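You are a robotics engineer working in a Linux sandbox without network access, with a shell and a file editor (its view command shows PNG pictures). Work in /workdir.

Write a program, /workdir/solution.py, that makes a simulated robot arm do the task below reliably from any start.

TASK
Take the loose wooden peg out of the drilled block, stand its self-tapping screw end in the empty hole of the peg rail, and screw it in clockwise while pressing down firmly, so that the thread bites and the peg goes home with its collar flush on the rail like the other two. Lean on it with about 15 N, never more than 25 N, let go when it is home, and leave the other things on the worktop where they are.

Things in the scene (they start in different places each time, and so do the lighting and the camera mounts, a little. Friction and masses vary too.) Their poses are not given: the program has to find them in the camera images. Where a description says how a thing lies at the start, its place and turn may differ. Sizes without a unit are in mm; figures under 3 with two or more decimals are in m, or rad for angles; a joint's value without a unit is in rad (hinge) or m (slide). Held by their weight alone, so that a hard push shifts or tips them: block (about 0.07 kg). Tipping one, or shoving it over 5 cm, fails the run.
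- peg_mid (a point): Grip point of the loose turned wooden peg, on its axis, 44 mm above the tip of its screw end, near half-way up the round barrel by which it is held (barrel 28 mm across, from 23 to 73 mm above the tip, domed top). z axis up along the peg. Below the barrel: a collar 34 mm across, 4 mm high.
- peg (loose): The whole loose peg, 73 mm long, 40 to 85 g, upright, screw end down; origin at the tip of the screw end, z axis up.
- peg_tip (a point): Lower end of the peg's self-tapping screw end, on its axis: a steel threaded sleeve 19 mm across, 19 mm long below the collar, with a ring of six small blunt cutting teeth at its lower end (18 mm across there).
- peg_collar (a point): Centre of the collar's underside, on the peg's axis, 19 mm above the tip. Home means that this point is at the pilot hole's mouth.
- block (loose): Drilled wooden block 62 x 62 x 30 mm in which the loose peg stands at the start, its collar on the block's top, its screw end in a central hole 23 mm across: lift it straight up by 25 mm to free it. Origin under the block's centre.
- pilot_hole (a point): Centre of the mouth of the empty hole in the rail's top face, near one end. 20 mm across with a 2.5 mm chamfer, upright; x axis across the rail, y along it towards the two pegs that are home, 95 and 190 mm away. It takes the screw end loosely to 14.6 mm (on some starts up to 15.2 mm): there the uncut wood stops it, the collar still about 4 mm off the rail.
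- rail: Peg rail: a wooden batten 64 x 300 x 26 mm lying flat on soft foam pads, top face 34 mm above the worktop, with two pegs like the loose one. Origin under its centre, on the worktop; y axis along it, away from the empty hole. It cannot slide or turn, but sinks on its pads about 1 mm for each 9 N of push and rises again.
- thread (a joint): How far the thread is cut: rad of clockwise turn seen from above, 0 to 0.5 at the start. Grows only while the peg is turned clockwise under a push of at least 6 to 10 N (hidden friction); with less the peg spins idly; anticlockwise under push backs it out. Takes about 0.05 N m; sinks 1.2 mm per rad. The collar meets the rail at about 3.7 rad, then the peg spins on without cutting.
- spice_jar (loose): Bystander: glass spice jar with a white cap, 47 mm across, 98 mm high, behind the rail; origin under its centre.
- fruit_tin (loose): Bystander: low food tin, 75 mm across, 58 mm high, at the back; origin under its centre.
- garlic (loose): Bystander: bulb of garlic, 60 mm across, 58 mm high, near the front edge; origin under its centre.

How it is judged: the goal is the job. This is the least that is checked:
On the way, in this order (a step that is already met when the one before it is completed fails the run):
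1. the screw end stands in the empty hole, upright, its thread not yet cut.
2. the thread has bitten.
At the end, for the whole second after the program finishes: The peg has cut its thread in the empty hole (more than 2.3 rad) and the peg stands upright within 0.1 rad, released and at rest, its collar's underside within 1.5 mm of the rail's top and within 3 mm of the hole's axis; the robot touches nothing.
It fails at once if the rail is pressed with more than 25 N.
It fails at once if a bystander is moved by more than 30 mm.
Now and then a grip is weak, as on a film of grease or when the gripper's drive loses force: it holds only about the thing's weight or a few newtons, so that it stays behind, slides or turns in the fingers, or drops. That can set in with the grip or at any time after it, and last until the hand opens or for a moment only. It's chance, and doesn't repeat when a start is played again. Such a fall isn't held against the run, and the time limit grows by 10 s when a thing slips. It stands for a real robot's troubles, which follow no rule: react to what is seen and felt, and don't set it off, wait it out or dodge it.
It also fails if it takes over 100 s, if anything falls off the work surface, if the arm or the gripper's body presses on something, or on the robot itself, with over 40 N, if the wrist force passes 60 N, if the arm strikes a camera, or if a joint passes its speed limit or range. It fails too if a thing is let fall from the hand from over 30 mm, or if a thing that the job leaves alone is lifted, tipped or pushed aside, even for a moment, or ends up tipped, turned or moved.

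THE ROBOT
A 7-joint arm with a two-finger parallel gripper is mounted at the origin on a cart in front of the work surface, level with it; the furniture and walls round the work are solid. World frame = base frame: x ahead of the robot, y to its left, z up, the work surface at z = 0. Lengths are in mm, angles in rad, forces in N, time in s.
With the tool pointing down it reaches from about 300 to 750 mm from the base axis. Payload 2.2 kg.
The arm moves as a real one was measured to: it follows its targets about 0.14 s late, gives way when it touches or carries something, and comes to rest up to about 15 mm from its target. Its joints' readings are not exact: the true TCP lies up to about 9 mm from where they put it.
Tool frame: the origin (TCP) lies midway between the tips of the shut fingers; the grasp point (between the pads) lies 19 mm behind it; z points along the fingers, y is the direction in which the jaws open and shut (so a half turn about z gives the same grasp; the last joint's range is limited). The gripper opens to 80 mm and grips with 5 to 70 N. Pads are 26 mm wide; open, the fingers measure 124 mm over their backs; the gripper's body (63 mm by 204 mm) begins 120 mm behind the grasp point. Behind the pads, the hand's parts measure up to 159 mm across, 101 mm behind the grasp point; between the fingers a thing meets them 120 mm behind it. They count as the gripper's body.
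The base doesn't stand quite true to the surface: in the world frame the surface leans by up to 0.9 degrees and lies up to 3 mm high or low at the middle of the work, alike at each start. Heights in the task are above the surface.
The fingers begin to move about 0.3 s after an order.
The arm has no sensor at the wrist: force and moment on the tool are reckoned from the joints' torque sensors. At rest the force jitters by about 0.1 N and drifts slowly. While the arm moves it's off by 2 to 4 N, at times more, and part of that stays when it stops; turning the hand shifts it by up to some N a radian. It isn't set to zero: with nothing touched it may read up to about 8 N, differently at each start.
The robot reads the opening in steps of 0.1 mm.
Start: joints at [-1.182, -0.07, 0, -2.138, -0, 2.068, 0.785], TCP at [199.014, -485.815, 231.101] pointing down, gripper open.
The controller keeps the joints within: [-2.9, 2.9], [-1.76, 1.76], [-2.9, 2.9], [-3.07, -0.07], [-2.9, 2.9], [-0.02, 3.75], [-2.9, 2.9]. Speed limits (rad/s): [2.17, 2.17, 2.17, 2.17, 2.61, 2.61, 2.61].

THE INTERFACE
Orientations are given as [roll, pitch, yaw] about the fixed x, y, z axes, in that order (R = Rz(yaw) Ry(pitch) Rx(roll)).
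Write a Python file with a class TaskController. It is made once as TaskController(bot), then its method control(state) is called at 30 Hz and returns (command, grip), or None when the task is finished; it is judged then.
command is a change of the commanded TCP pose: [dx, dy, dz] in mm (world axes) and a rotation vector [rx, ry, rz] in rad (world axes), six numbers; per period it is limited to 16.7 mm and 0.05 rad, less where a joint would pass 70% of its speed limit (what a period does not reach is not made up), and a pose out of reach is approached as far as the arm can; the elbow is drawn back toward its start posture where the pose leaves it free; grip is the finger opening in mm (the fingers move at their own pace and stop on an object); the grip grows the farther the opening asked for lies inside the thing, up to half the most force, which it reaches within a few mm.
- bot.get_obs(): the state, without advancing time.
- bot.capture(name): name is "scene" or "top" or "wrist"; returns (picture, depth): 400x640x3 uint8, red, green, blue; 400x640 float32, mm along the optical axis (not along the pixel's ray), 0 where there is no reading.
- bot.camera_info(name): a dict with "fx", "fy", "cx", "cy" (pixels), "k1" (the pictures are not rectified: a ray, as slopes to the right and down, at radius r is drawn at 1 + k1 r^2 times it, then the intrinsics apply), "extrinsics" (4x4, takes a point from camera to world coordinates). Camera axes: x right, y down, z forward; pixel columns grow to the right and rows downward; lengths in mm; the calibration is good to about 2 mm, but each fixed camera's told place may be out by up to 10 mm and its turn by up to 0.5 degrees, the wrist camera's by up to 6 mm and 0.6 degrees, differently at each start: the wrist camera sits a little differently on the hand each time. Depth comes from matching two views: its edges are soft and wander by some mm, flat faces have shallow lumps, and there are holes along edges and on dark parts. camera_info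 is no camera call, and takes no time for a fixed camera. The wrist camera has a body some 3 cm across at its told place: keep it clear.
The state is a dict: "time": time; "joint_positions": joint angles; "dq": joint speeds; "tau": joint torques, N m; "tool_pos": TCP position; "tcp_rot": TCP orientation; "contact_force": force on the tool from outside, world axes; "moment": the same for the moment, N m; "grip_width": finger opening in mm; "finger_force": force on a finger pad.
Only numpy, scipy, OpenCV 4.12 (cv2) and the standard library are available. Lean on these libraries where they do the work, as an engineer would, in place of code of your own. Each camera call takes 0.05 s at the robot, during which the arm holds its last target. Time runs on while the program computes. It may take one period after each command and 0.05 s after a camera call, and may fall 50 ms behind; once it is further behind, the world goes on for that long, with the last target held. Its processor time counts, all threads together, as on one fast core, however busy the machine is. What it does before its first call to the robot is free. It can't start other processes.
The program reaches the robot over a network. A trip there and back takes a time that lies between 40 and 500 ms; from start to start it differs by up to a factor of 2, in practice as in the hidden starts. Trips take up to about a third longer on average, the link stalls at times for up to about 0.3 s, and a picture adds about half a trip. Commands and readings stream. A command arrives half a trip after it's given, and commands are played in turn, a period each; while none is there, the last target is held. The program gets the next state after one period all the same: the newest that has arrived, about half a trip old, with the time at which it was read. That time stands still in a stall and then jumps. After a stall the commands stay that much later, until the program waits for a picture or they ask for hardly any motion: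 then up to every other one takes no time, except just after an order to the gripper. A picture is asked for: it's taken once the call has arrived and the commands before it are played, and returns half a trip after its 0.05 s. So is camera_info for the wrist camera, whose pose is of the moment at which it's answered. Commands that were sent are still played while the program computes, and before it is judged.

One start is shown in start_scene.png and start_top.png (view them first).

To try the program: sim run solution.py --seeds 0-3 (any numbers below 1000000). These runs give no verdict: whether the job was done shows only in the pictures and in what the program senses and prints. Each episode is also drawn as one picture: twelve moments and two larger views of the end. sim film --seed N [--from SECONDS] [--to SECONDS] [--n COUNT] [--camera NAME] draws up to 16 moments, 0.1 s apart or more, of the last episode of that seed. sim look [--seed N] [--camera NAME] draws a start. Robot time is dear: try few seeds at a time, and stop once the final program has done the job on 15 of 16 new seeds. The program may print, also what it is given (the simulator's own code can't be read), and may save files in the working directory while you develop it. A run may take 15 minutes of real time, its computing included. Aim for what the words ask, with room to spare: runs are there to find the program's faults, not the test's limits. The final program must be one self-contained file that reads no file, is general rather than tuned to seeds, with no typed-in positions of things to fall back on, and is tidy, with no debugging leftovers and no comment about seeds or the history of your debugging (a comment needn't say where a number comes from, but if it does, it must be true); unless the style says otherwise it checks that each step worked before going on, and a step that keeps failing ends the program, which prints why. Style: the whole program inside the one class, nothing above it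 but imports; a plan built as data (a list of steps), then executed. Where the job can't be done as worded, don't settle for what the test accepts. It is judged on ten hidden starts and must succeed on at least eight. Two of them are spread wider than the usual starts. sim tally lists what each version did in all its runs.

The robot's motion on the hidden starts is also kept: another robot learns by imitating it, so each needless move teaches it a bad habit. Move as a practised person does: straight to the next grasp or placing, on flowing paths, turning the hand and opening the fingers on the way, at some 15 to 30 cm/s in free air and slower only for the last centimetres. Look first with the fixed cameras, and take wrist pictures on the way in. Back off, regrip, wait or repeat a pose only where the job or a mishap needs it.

View /workdir/start_scene.png

View /workdir/start_top.png

```bash
cd /workdir; ls -la; sim --help; sim run --help; sim look --help; sim film --help; nproc; python3 -c "import matplotlib; print(matplotlib.__version__)"
```

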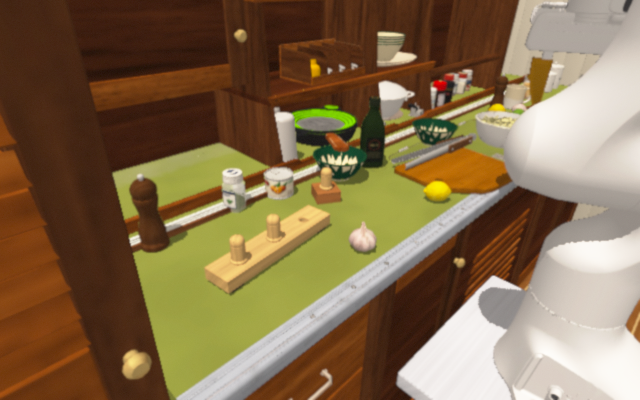

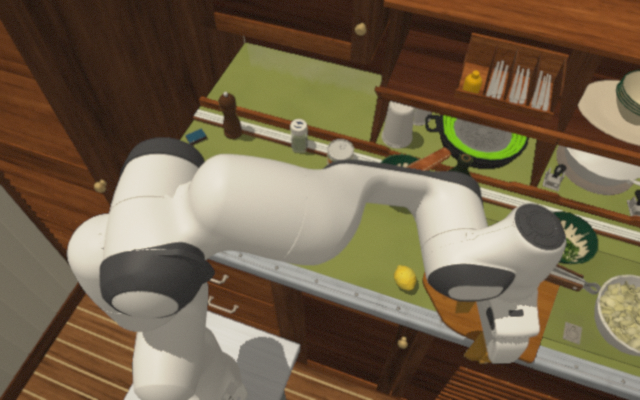

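```text
total 748
drwxr-xr-x  3 agent agent   4096 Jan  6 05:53 .
drwxr-xr-x 23 root  root    4096 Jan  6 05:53 ..
drwxr-xr-x  2 agent agent   4096 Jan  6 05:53 pics
-rw-r--r--  1 agent agent 358278 Jan  1  1970 start_scene.png
-rw-r--r--  1 agent agent 389442 Jan  1  1970 start_top.png
usage: sim [-h] {run,look,film,tally} ...

positional arguments:
  {run,look,film,tally}

options:
  -h, --help            show this help message and exit
usage: sim run [-h] [--seeds SEEDS] [--film] program

positional arguments:
  program

options:
  -h, --help     show this help message and exit
  --seeds SEEDS
  --film
usage: sim look [-h] [--seed SEED] [--camera CAMERA]

options:
  -h, --help       show this help message and exit
  --seed SEED
  --camera CAMERA
usage: sim film [-h] [--seed SEED] [--from START] [--to STOP] [--n N]
                [--camera CAMERA]

options:
  -h, --help       show this help message and exit
  --seed SEED
  --from START
  --to STOP
  --n N
  --camera CAMERA
4
Traceback (most recent call last):
  File "<string>", line 1, in <module>
    import matplotlib; print(matplotlib.__version__)
    ^^^^^^^^^^^^^^^^^
ModuleNotFoundError: No module named 'matplotlib'
```

```bash
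cd /workdir; mkdir -p d; cat > grab.py <<'E'
import numpy as np, pickle, os, time
class TaskController:
    def __init__(s, bot):
        s.bot=bot
    def control(s, st):
        o={'st':st}
        for n in ['scene','top','wrist']:
            t=s.bot.get_obs()['time']
            o[n]=(s.bot.capture(n), s.bot.camera_info(n))
            print(n,t,s.bot.get_obs()['time'])
        k=len(os.listdir('/workdir/d'))
        pickle.dump(o,open('/workdir/d/g%d.pkl'%k,'wb'))
        print(k,st, [o[n][1] for n in ['scene','top','wrist']])
        return None
E
time sim run grab.py --seeds 0-0; ls d pics; sim tally
```

```text
seed 0: ran (1.96 s)
  peaks (forces smoothed over 0.04 s; joint_speed as a share of its limit): {'wrist_N': 0.05, 'joint_speed': 0.0}
  printed:
    scene 0.0 0.125
    top 0.125 0.3583
    wrist 0.3583 0.6167
    0 {'time': 0.0, 'joint_positions': array([-1.18200483e+00, -7.06973923e-02,  3.13809148e-05, -2.13827694e+00,
           -1.59543576e-07,  2.06785517e+00,  7.85009259e-01]), 'dq': array([-2.63066426e-03, -1.22398727e-03, -2.44874441e-03, -4.02704901e-05,
            1.27535522e-03,  4.36566102e-03,  3.77296245e-04]), 'tau': array([ -1.15756391, -28.17767164,  -1.17667695,  23.59155581,
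             0.26795024,   2.6673434 ,   0.0400325 ]), 'tool_pos': array([ 199.01170985, -485.77486738,  231.27555788]), 'tcp_rot': array([ 3.14159030e+00, -2.75616956e-04, -1.18198271e+00]), 'contact_force': array([ 1.58864783,  0.99788654, -1.54033831]), 'moment': array([ 0.15681707, -0.19743876,  0.03370541]), 'finger_force': 0.0, 'grip_width': 80.497} [{'fx': 398.84178855710223, 'fy': 398.84178855710223, 'cx': 318.4782075030808, 'cy': 200.17373641291604, 'k1': 0.020031586251318248, 'extrinsics': array([[-7.46304395e-01, -3.02479648e-01,  5.92904556e-01,
            -4.74827571e+01],
           [-6.64821410e-01,  3.81959114e-01, -6.41965520e-01,
             5.10431473e+02],
           [-3.22837945e-02, -8.73277332e-01, -4.86152711e-01,
             5.17973579e+02],
           [ 0.00000000e+00,  0.00000000e+00,  0.00000000e+00,
             1.00000000e+00]])}, {'fx': 508.2078331232179, 'fy': 508.2078331232179, 'cx': 319.95539754313575, 'cy': 191.878525610696, 'k1': -0.05410955990136503, 'extrinsics': array([[ 3.43888636e-01, -7.62376728e-01,  5.48199170e-01,
            -1.71363391e+02],
           [-9.38935805e-01, -2.71818291e-01,  2.10984292e-01,
            -3.40240981e+02],
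           [-1.18389523e-02, -5.87278929e-01, -8.09298028e-01,
             1.13050811e+03],
           [ 0.00000000e+00,  0.00000000e+00,  0.00000000e+00,
             1.00000000e+00]])}, {'fx': 392.91644839616185, 'fy': 392.91644839616185, 'cx': 325.35301182930164, 'cy': 198.91056162543035, 'k1': -0.05952183926828307, 'extrinsics': array([[-9.25240230e-01, -3.65777768e-01, -1.00683376e-01,
             2.43401086e+02],
           [-3.79380784e-01,  8.91459499e-01,  2.47730060e-01,
            -5.53979898e+02],
           [-8.58996422e-04,  2.67407155e-01, -9.63583248e-01,
             4.15153243e+02],
           [ 0.00000000e+00,  0.00000000e+00,  0.00000000e+00,
             1.00000000e+00]])}]
1 run
d:
g0.pkl

pics:
version 1, grab.py: 1 runs, on seeds 0; peak wrist force 0 N, highest fall 0 mm, largest shift of a thing to be left alone 0 mm
The program as it stands hasn't run.

real	0m5.939s
user	0m0.021s
sys	0m0.004s
```

```bash
cd /workdir; sim run grab.py --seeds 1-7 | grep -E "seed|scene|top |wrist " | cut -c1-150; ls pics; cat > u.py <<'E'
import numpy as np, cv2, pickle
def cloud(dep,ci):
    v,u=np.mgrid[:400,:640]
    x=(u-ci['cx'])/ci['fx'];y=(v-ci['cy'])/ci['fy']
    a,b=x,y
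    for _ in range(6):
        f=1+ci['k1']*(a*a+b*b);a,b=x/f,y/f
    P=np.stack([a*dep,b*dep,dep],-1);E=ci['extrinsics']
    return P@E[:3,:3].T+E[:3,3]
E
cat > v.py <<'E'
from u import *
ims=[];ims2=[]
for k in range(8):
    o=pickle.load(open(f'd/g{k}.pkl','rb'))
    ims.append(o['scene'][0][0]);ims2.append(o['top'][0][0])
for n,I in (('a',ims),('b',ims2)):
    cv2.imwrite(n+'.png',np.vstack([np.hstack(I[i:i+2]) for i in range(0,8,2)])[...,::-1])
E
python3 v.py
```

View /workdir/a.png

```text
seed 1: ran (2.17 s)
    scene 0.0 0.175
    top 0.175 0.375
    wrist 0.375 0.7833
seed 2: ran (1.98 s)
    scene 0.0 0.2333
    top 0.2333 0.3833
    wrist 0.3833 0.6417
seed 3: ran (2.04 s)
    scene 0.0 0.1583
    top 0.1583 0.3583
    wrist 0.3583 0.6917
seed 4: ran (1.98 s)
    scene 0.0 0.1583
    top 0.1583 0.3417
    wrist 0.3417 0.6417
seed 5: ran (2.22 s)
    scene 0.0 0.1167
    top 0.1167 0.5083
    wrist 0.5083 0.85
seed 6: ran (2.12 s)
    scene 0.0 0.175
    top 0.175 0.4167
    wrist 0.4167 0.7583
seed 7: ran (1.99 s)
    scene 0.0 0.1417
    top 0.1417 0.35
    wrist 0.35 0.65
```

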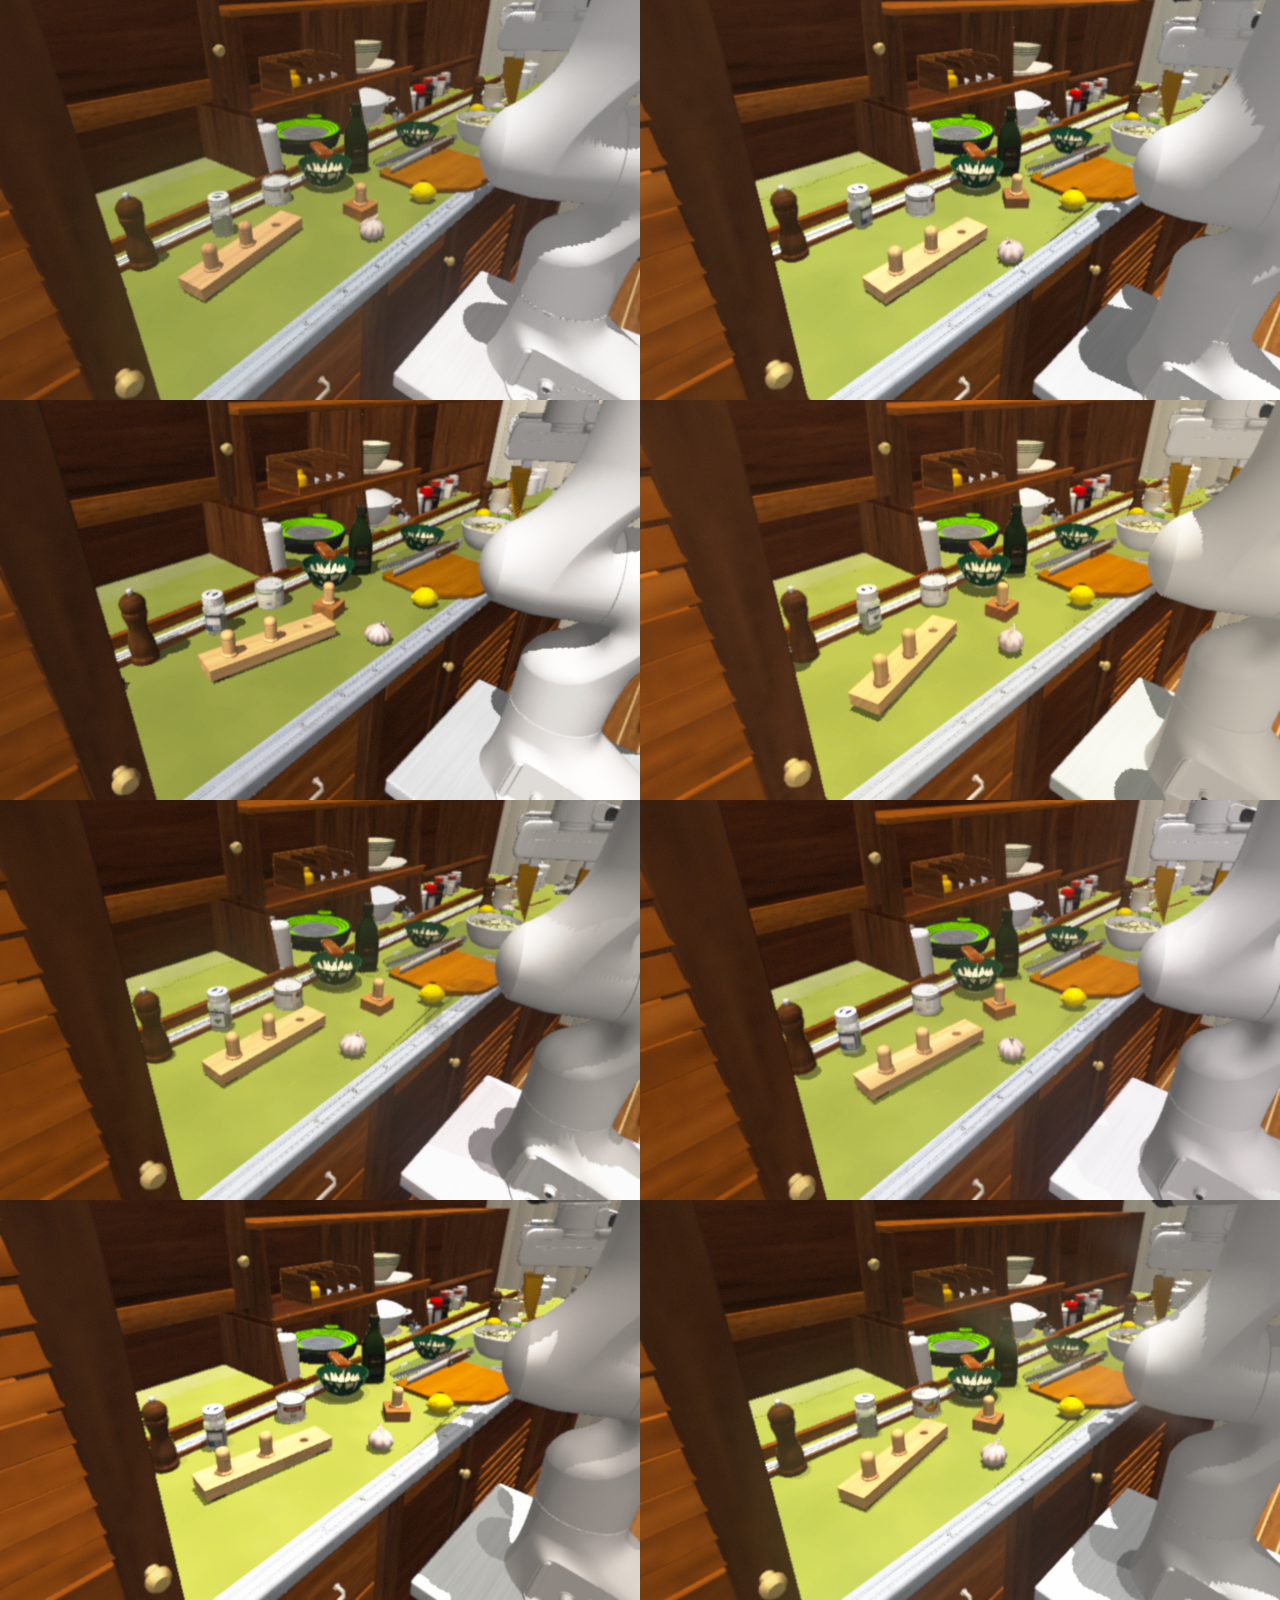

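```bash
cd /workdir; cat > v.py <<'E'
from u import *
def hm(o,names,zmax=120):
    H=np.zeros((500,700,3),np.uint8);C=H.copy()
    P=np.vstack([cloud(o[n][0][1],o[n][1])[o[n][0][1]>0] for n in names]);c=np.vstack([o[n][0][0][o[n][0][1]>0] for n in names])
    m=P[:,2]<zmax*1.5;P=P[m];c=c[m]
    i=np.argsort(P[:,2]);P=P[i];c=c[i]
    col=cv2.applyColorMap(np.clip((P[:,2]+10)/zmax*255,0,255).astype(np.uint8)[:,None],cv2.COLORMAP_JET)[:,0]
    for p,a,b in zip(P,col,c):
        q=(int((600-p[1])/2),int((1000-p[0])/2))
        cv2.circle(H,q,1,a.tolist(),-1);cv2.circle(C,q,1,b[::-1].tolist(),-1)
    for im in H,C:
      for x in range(0,1000,100): cv2.putText(im,str(x),(0,(1000-x)//2),0,.4,(255,255,255))
      for y in range(-700,600,100): cv2.putText(im,str(y),((600-y)//2,495),0,.4,(255,255,255))
    return np.hstack([H,C])
o=pickle.load(open('d/g0.pkl','rb'));o3=pickle.load(open('d/g3.pkl','rb'))
cv2.imwrite('a.png',np.vstack([hm(o,['scene']),hm(o3,['scene']),hm(o,['scene','top'],600)]))
im,d=o['wrist'][0]
cv2.imwrite('b.png',np.vstack([im[...,::-1],cv2.applyColorMap(np.clip(d/2,0,255).astype(np.uint8),2)]))
from scipy.spatial.transform import Rotation as R
np.set_printoptions(suppress=True,precision=3)
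for k in range(8):
    o=pickle.load(open(f'd/g{k}.pkl','rb'));st=o['st']
    T=np.eye(4);T[:3,:3]=R.from_euler('xyz',st['tcp_rot']).as_matrix();T[:3,3]=st['tool_pos']
    print((np.linalg.inv(T)@o['wrist'][1]['extrinsics'])[:3].ravel(),o['wrist'][1]['fx'],st['contact_force'])
E
python3 v.py
```

View /workdir/a.png

View /workdir/b.png

```text
[   0.      -0.964   -0.268   79.992    1.       0.001   -0.001  -15.22
    0.001   -0.268    0.964 -183.856] 392.91644839616185 [ 1.589  0.998 -1.54 ]
[   0.      -0.964   -0.268   79.993    1.       0.001   -0.001  -15.226
    0.001   -0.268    0.964 -183.855] 392.91644839616185 [0.917 0.967 1.981]
[   0.      -0.964   -0.268   79.991    1.       0.001   -0.001  -15.235
    0.001   -0.268    0.964 -183.848] 392.91644839616185 [-0.137  0.284 -1.712]
[   0.      -0.964   -0.268   79.992    1.       0.001   -0.001  -15.229
    0.001   -0.268    0.964 -183.856] 392.91644839616185 [-0.419 -2.417 -0.437]
[   0.      -0.964   -0.268   79.99     1.       0.001   -0.001  -15.226
    0.001   -0.268    0.964 -183.852] 392.91644839616185 [-3.382 -1.166 -0.515]
[   0.      -0.964   -0.268   79.993    1.       0.001   -0.001  -15.232
    0.001   -0.268    0.964 -183.851] 392.91644839616185 [0.328 1.98  0.051]
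[   0.      -0.964   -0.268   79.996    1.       0.001   -0.001  -15.233
    0.001   -0.268    0.964 -183.854] 392.91644839616185 [-0.627 -0.863 -0.478]
[   0.      -0.964   -0.268   79.998    1.       0.001   -0.001  -15.237
    0.001   -0.268    0.964 -183.86 ] 392.91644839616185 [ 0.545 -1.268 -0.104]
```

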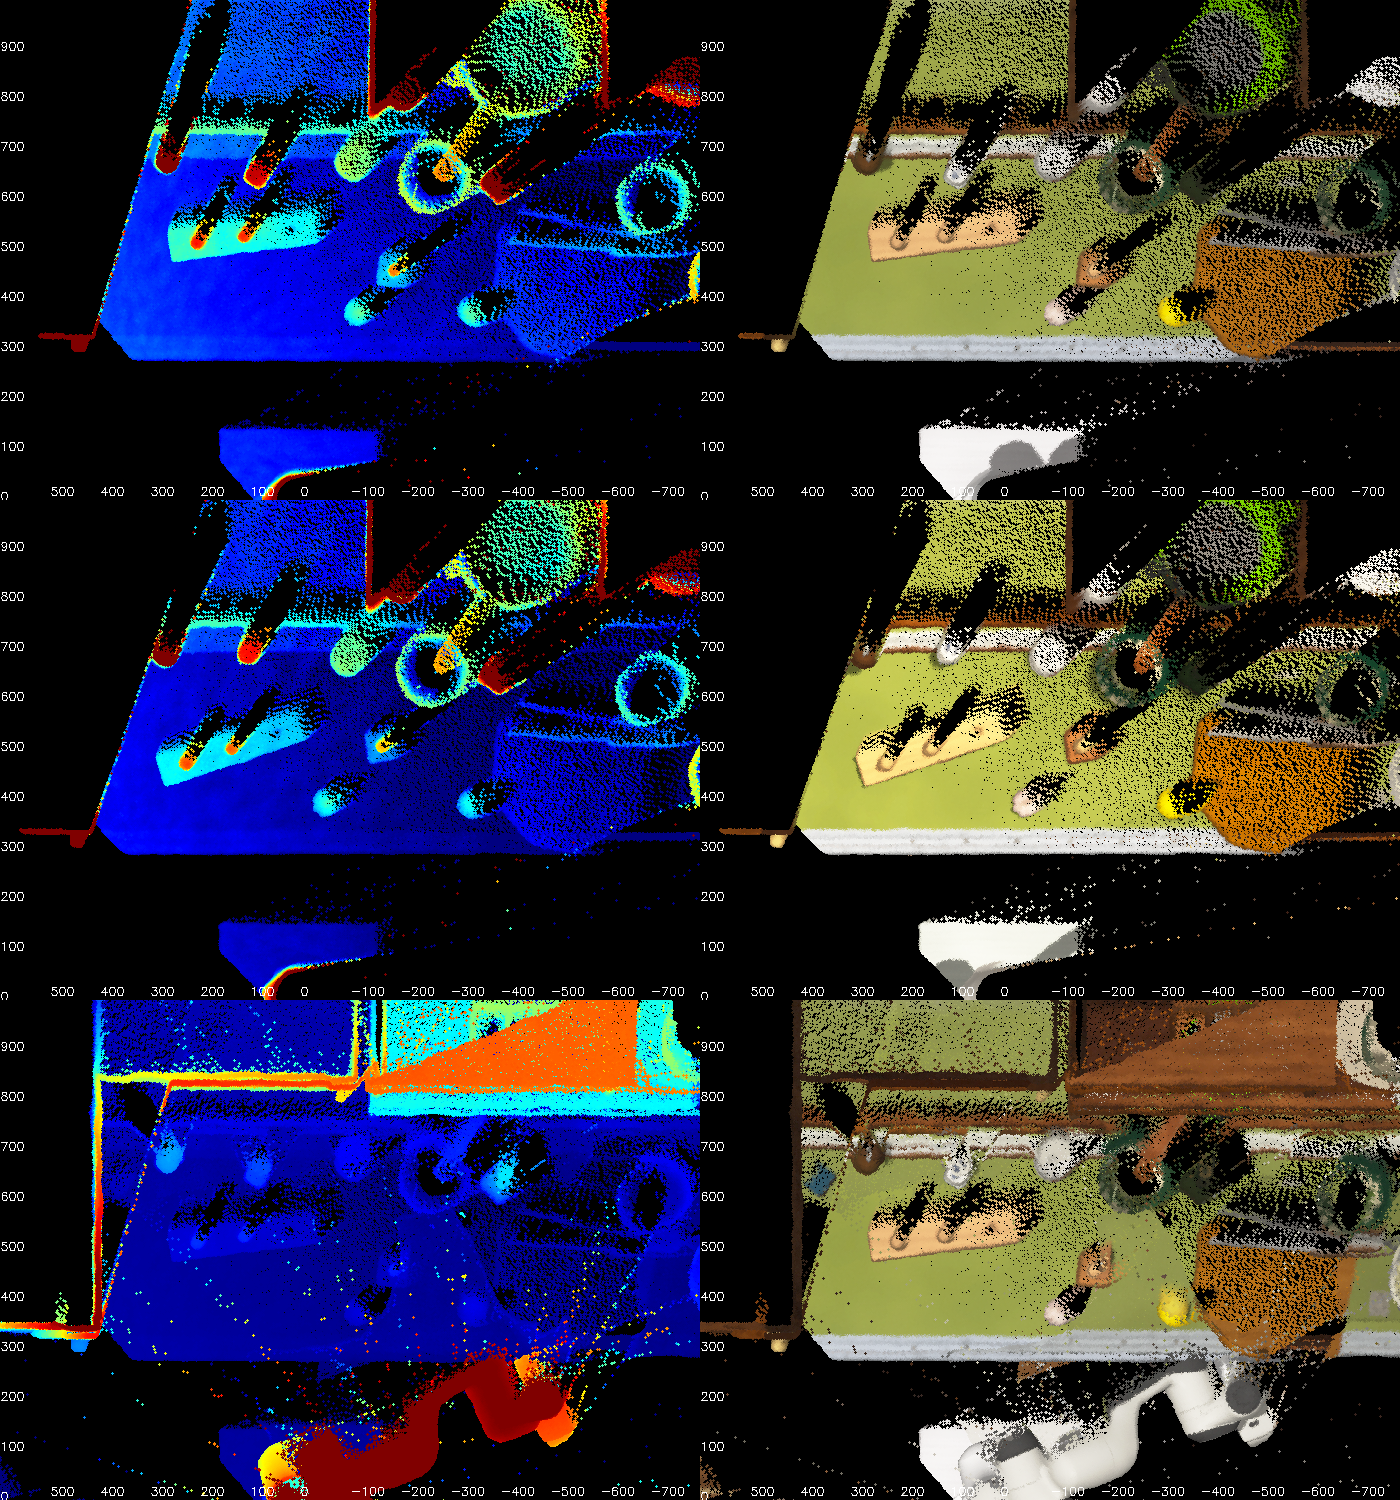

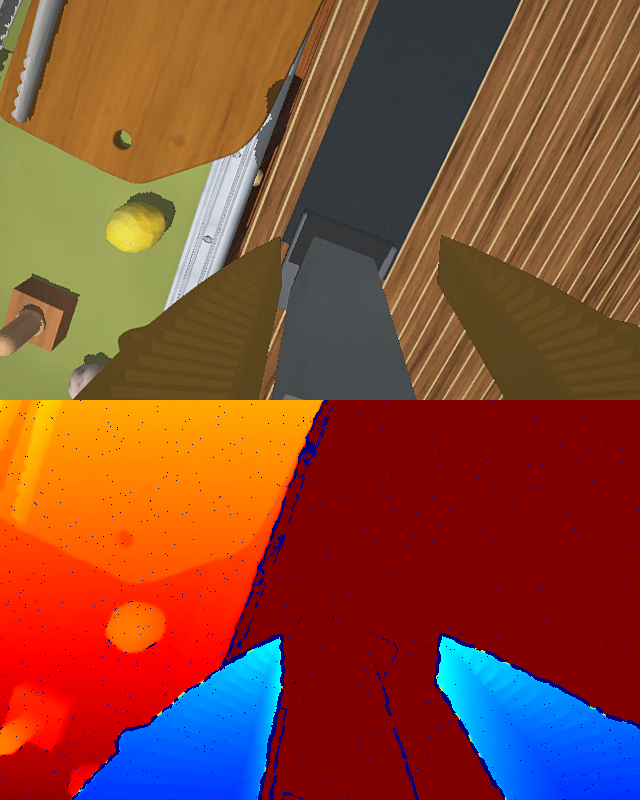

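```bash
cd /workdir; cat > v.py <<'E'
from u import *
from scipy import ndimage as ni
np.set_printoptions(suppress=True,precision=3)
out=[]
for k in range(8):
    o=pickle.load(open(f'd/g{k}.pkl','rb'));(im,d),ci=o['scene']
    P=cloud(d,ci);hsv=cv2.cvtColor(im,cv2.COLOR_RGB2HSV)
    r=np.hypot(P[...,0],P[...,1])
    ws=(d>0)&(r>300)&(r<780)&(P[...,0]>250)
    Q=P[ws&(abs(P[...,2])<25)][::5]
    A=np.c_[Q[:,:2],np.ones(len(Q))];c=np.array([0,0,np.median(Q[:,2])])
    for tol in (12,6,3,3):
        m=abs(A@c-Q[:,2])<tol;c=np.linalg.lstsq(A[m],Q[m,2],rcond=None)[0]
    h=P[...,2]-P[...,0]*c[0]-P[...,1]*c[1]-c[2]
    print(k,c*[1000,1000,1],c@[500,0,1])
    m=ws&(h>50)&(h<95)&(hsv[...,0]>=8)&(hsv[...,0]<=26)&(hsv[...,1]>50)&(hsv[...,2]>70)
    lab,n=ni.label(m)
    for i in range(1,n+1):
        q=lab==i
        if q.sum()>20: print('  ',q.sum(),np.median(P[q],0),P[q].std(0),h[q].max().round(),np.median(hsv[q],0))
    v=im.copy();v[m]=(255,0,255);v[ws&(abs(h-34)<7)&(hsv[...,0]>=8)&(hsv[...,0]<=26)&(hsv[...,1]>50)&(hsv[...,2]>70)]=(0,0,255)
    out.append(cv2.resize(v[120:330,120:480],None,fx=2,fy=2))
cv2.imwrite('a.png',np.vstack([np.hstack(out[i:i+2]) for i in range(0,8,2)])[...,::-1])
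E
python3 v.py
```

View /workdir/a.png

```text
0 [-9.879 19.718  7.796] 2.855995735224737
   156 [ 664.689 -291.888   75.229] [20.851 16.387  4.954] 86.0 [ 13. 185. 144.]
   21 [ 586.34  -229.074   53.197] [4.45  4.121 3.138] 61.0 [ 23.  65. 129.]
   122 [ 457.191 -184.382   67.018] [8.786 8.563 9.086] 82.0 [ 16. 123. 162.]
   216 [523.465 113.99   73.351] [11.116 10.008 10.612] 86.0 [ 16. 122. 148.]
   185 [668.659 278.511  66.844] [12.507  6.002  7.268] 80.0 [ 16. 159.  78.]
   291 [510.154 207.782  74.951] [10.902  8.481 10.88 ] 87.0 [ 16. 122. 148.]
   37 [329.254 413.846  83.242] [ 4.578  1.86  10.906] 91.0 [ 22. 152.  77.]
   34 [322.089 436.592  97.384] [3.018 4.611 4.576] 94.0 [ 17. 145.  84.]
1 [-4.116 10.956  4.631] 2.5733390242065943
   142 [ 678.337 -282.291   80.559] [18.374 16.448  4.44 ] 86.0 [ 12.  196.  162.5]
   112 [ 505.15  -250.533   66.456] [10.569 13.324  9.039] 81.0 [ 17. 119. 157.]
   214 [461.998  88.819  74.367] [ 6.486  6.901 11.221] 88.0 [ 17.  120.  145.5]
   125 [671.981 282.874  60.012] [ 8.118 11.239  3.352] 64.0 [ 13. 169.  76.]
   262 [455.365 182.486  75.839] [ 7.171  6.649 11.206] 87.0 [ 17. 120. 145.]
   90 [330.773 446.532  86.044] [3.411 5.687 9.853] 95.0 [ 13.  163.   73.5]
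2 [-3.874 20.051 -5.058] -6.995306809278772
   155 [ 673.371 -281.842   66.659] [20.157 16.196  4.808] 87.0 [ 12. 207. 146.]
   21 [ 593.027 -222.556   42.946] [3.249 6.148 2.962] 60.0 [ 22.  66. 119.]
   133 [ 535.116 -133.788   57.638] [ 9.631 10.165  9.601] 82.0 [ 17. 132. 210.]
   217 [504.524  79.174  64.365] [ 8.729  8.023 10.899] 88.0 [ 17. 133. 213.]
   214 [675.266 291.105  61.187] [10.58   4.949 10.426] 94.0 [ 13. 183.  86.]
   240 [524.243 171.346  64.794] [ 9.682  8.621 10.899] 87.0 [ 17. 133. 211.]
3 [-5.706 19.229 -1.769] -4.62149402936613
   153 [ 679.341 -287.364   73.57 ] [17.454 14.091  6.538] 90.0 [ 12. 207. 177.]
   23 [ 601.043 -226.948   47.891] [3.975 4.862 3.248] 61.0 [ 21.  78. 165.]
   128 [ 504.483 -160.695   59.35 ] [7.568 8.586 9.298] 82.0 [ 17. 139. 184.]
   196 [683.646 285.256  59.23 ] [10.663  5.745 11.888] 95.0 [ 13. 172.  74.]
   26 [678.605 252.89   56.453] [4.06  3.079 6.146] 72.0 [ 16.5 172.   81. ]
   209 [498.612 139.835  67.23 ] [ 6.955  8.235 11.001] 87.0 [ 17. 139. 179.]
   306 [468.705 230.061  69.976] [ 9.573  7.976 10.894] 88.0 [ 17. 139. 180.]
   703 [334.795 438.115  77.683] [ 2.422 15.486 12.342] 95.0 [ 12. 179.  77.]
4 [-10.33   13.483  10.744] 5.578909800900734
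   151 [ 671.563 -281.629   82.975] [19.015 15.454  5.064] 89.0 [ 13. 191. 150.]
   102 [ 465.845 -211.633   70.331] [7.224 8.694 8.754] 81.0 [ 17. 132. 150.]
   212 [526.928  95.575  76.065] [10.193  8.442 10.982] 88.0 [ 17. 131. 157.]
   110 [671.805 291.002  64.686] [9.122 7.553 9.474] 93.0 [ 15. 176.  75.]
   254 [524.163 189.838  78.172] [ 8.571  7.827 11.453] 89.0 [ 17. 132. 159.]
5 [-3.113 15.066  7.373] 5.816531876085198
   139 [ 681.41  -281.397   85.145] [16.763 13.365  6.364] 89.0 [ 12. 192. 152.]
   21 [ 606.869 -224.44    58.258] [3.523 4.877 3.405] 61.0 [ 21.  69. 141.]
   124 [ 518.542 -182.572   69.116] [ 9.45  11.139  9.133] 81.0 [ 16. 127. 166.]
   212 [502.797  95.677  76.868] [ 8.519  7.731 10.983] 88.0 [ 16. 127. 173.]
   22 [683.517 294.507  69.94 ] [4.874 2.945 4.579] 69.0 [ 12.  183.   71.5]
   233 [510.935 189.708  78.437] [ 7.454  7.8   11.197] 88.0 [ 16. 127. 172.]
   31 [677.029 283.644  65.019] [1.545 3.501 3.136] 61.0 [ 12. 182.  72.]
6 [-8.783 11.195  7.804] 3.4120281565216706
   131 [ 678.054 -282.027   82.638] [17.163 14.752  5.382] 89.0 [ 12. 200. 171.]
   24 [ 604.285 -225.247   56.415] [4.229 5.299 2.637] 62.0 [ 21.   71.5 118. ]
   115 [ 457.958 -243.477   66.801] [7.28  8.279 8.572] 79.0 [ 17. 128. 138.]
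   132 [676.785 268.706  62.819] [11.496 11.645  7.465] 94.0 [ 13. 180.  78.]
   188 [522.614 131.255  72.047] [ 7.718  6.472 10.436] 84.0 [ 17. 127. 135.]
   235 [535.664 223.976  75.589] [ 6.074  7.503 10.863] 88.0 [ 17. 127. 138.]
7 [-9.424 16.953  1.967] -2.7444993939992393
   156 [ 665.194 -284.956   73.471] [20.686 16.367  4.673] 88.0 [ 13.  191.  174.5]
   27 [ 763.404 -143.488   56.429] [1.439 3.195 8.256] 76.0 [ 14. 154.  81.]
   108 [ 492.093 -147.39    61.607] [ 8.104 10.965  8.768] 80.0 [ 18.  132.  142.5]
   197 [518.944 110.829  66.378] [10.172  7.611 10.161] 85.0 [ 17. 135. 145.]
   108 [663.053 267.226  55.834] [ 4.762 10.512  4.018] 66.0 [ 17. 154.  78.]
   257 [494.257 201.612  71.517] [ 9.848  7.451 10.858] 89.0 [ 17. 135. 148.]
   205 [325.719 426.399  82.717] [ 5.515  7.064 10.795] 95.0 [ 18. 159.  73.]
```

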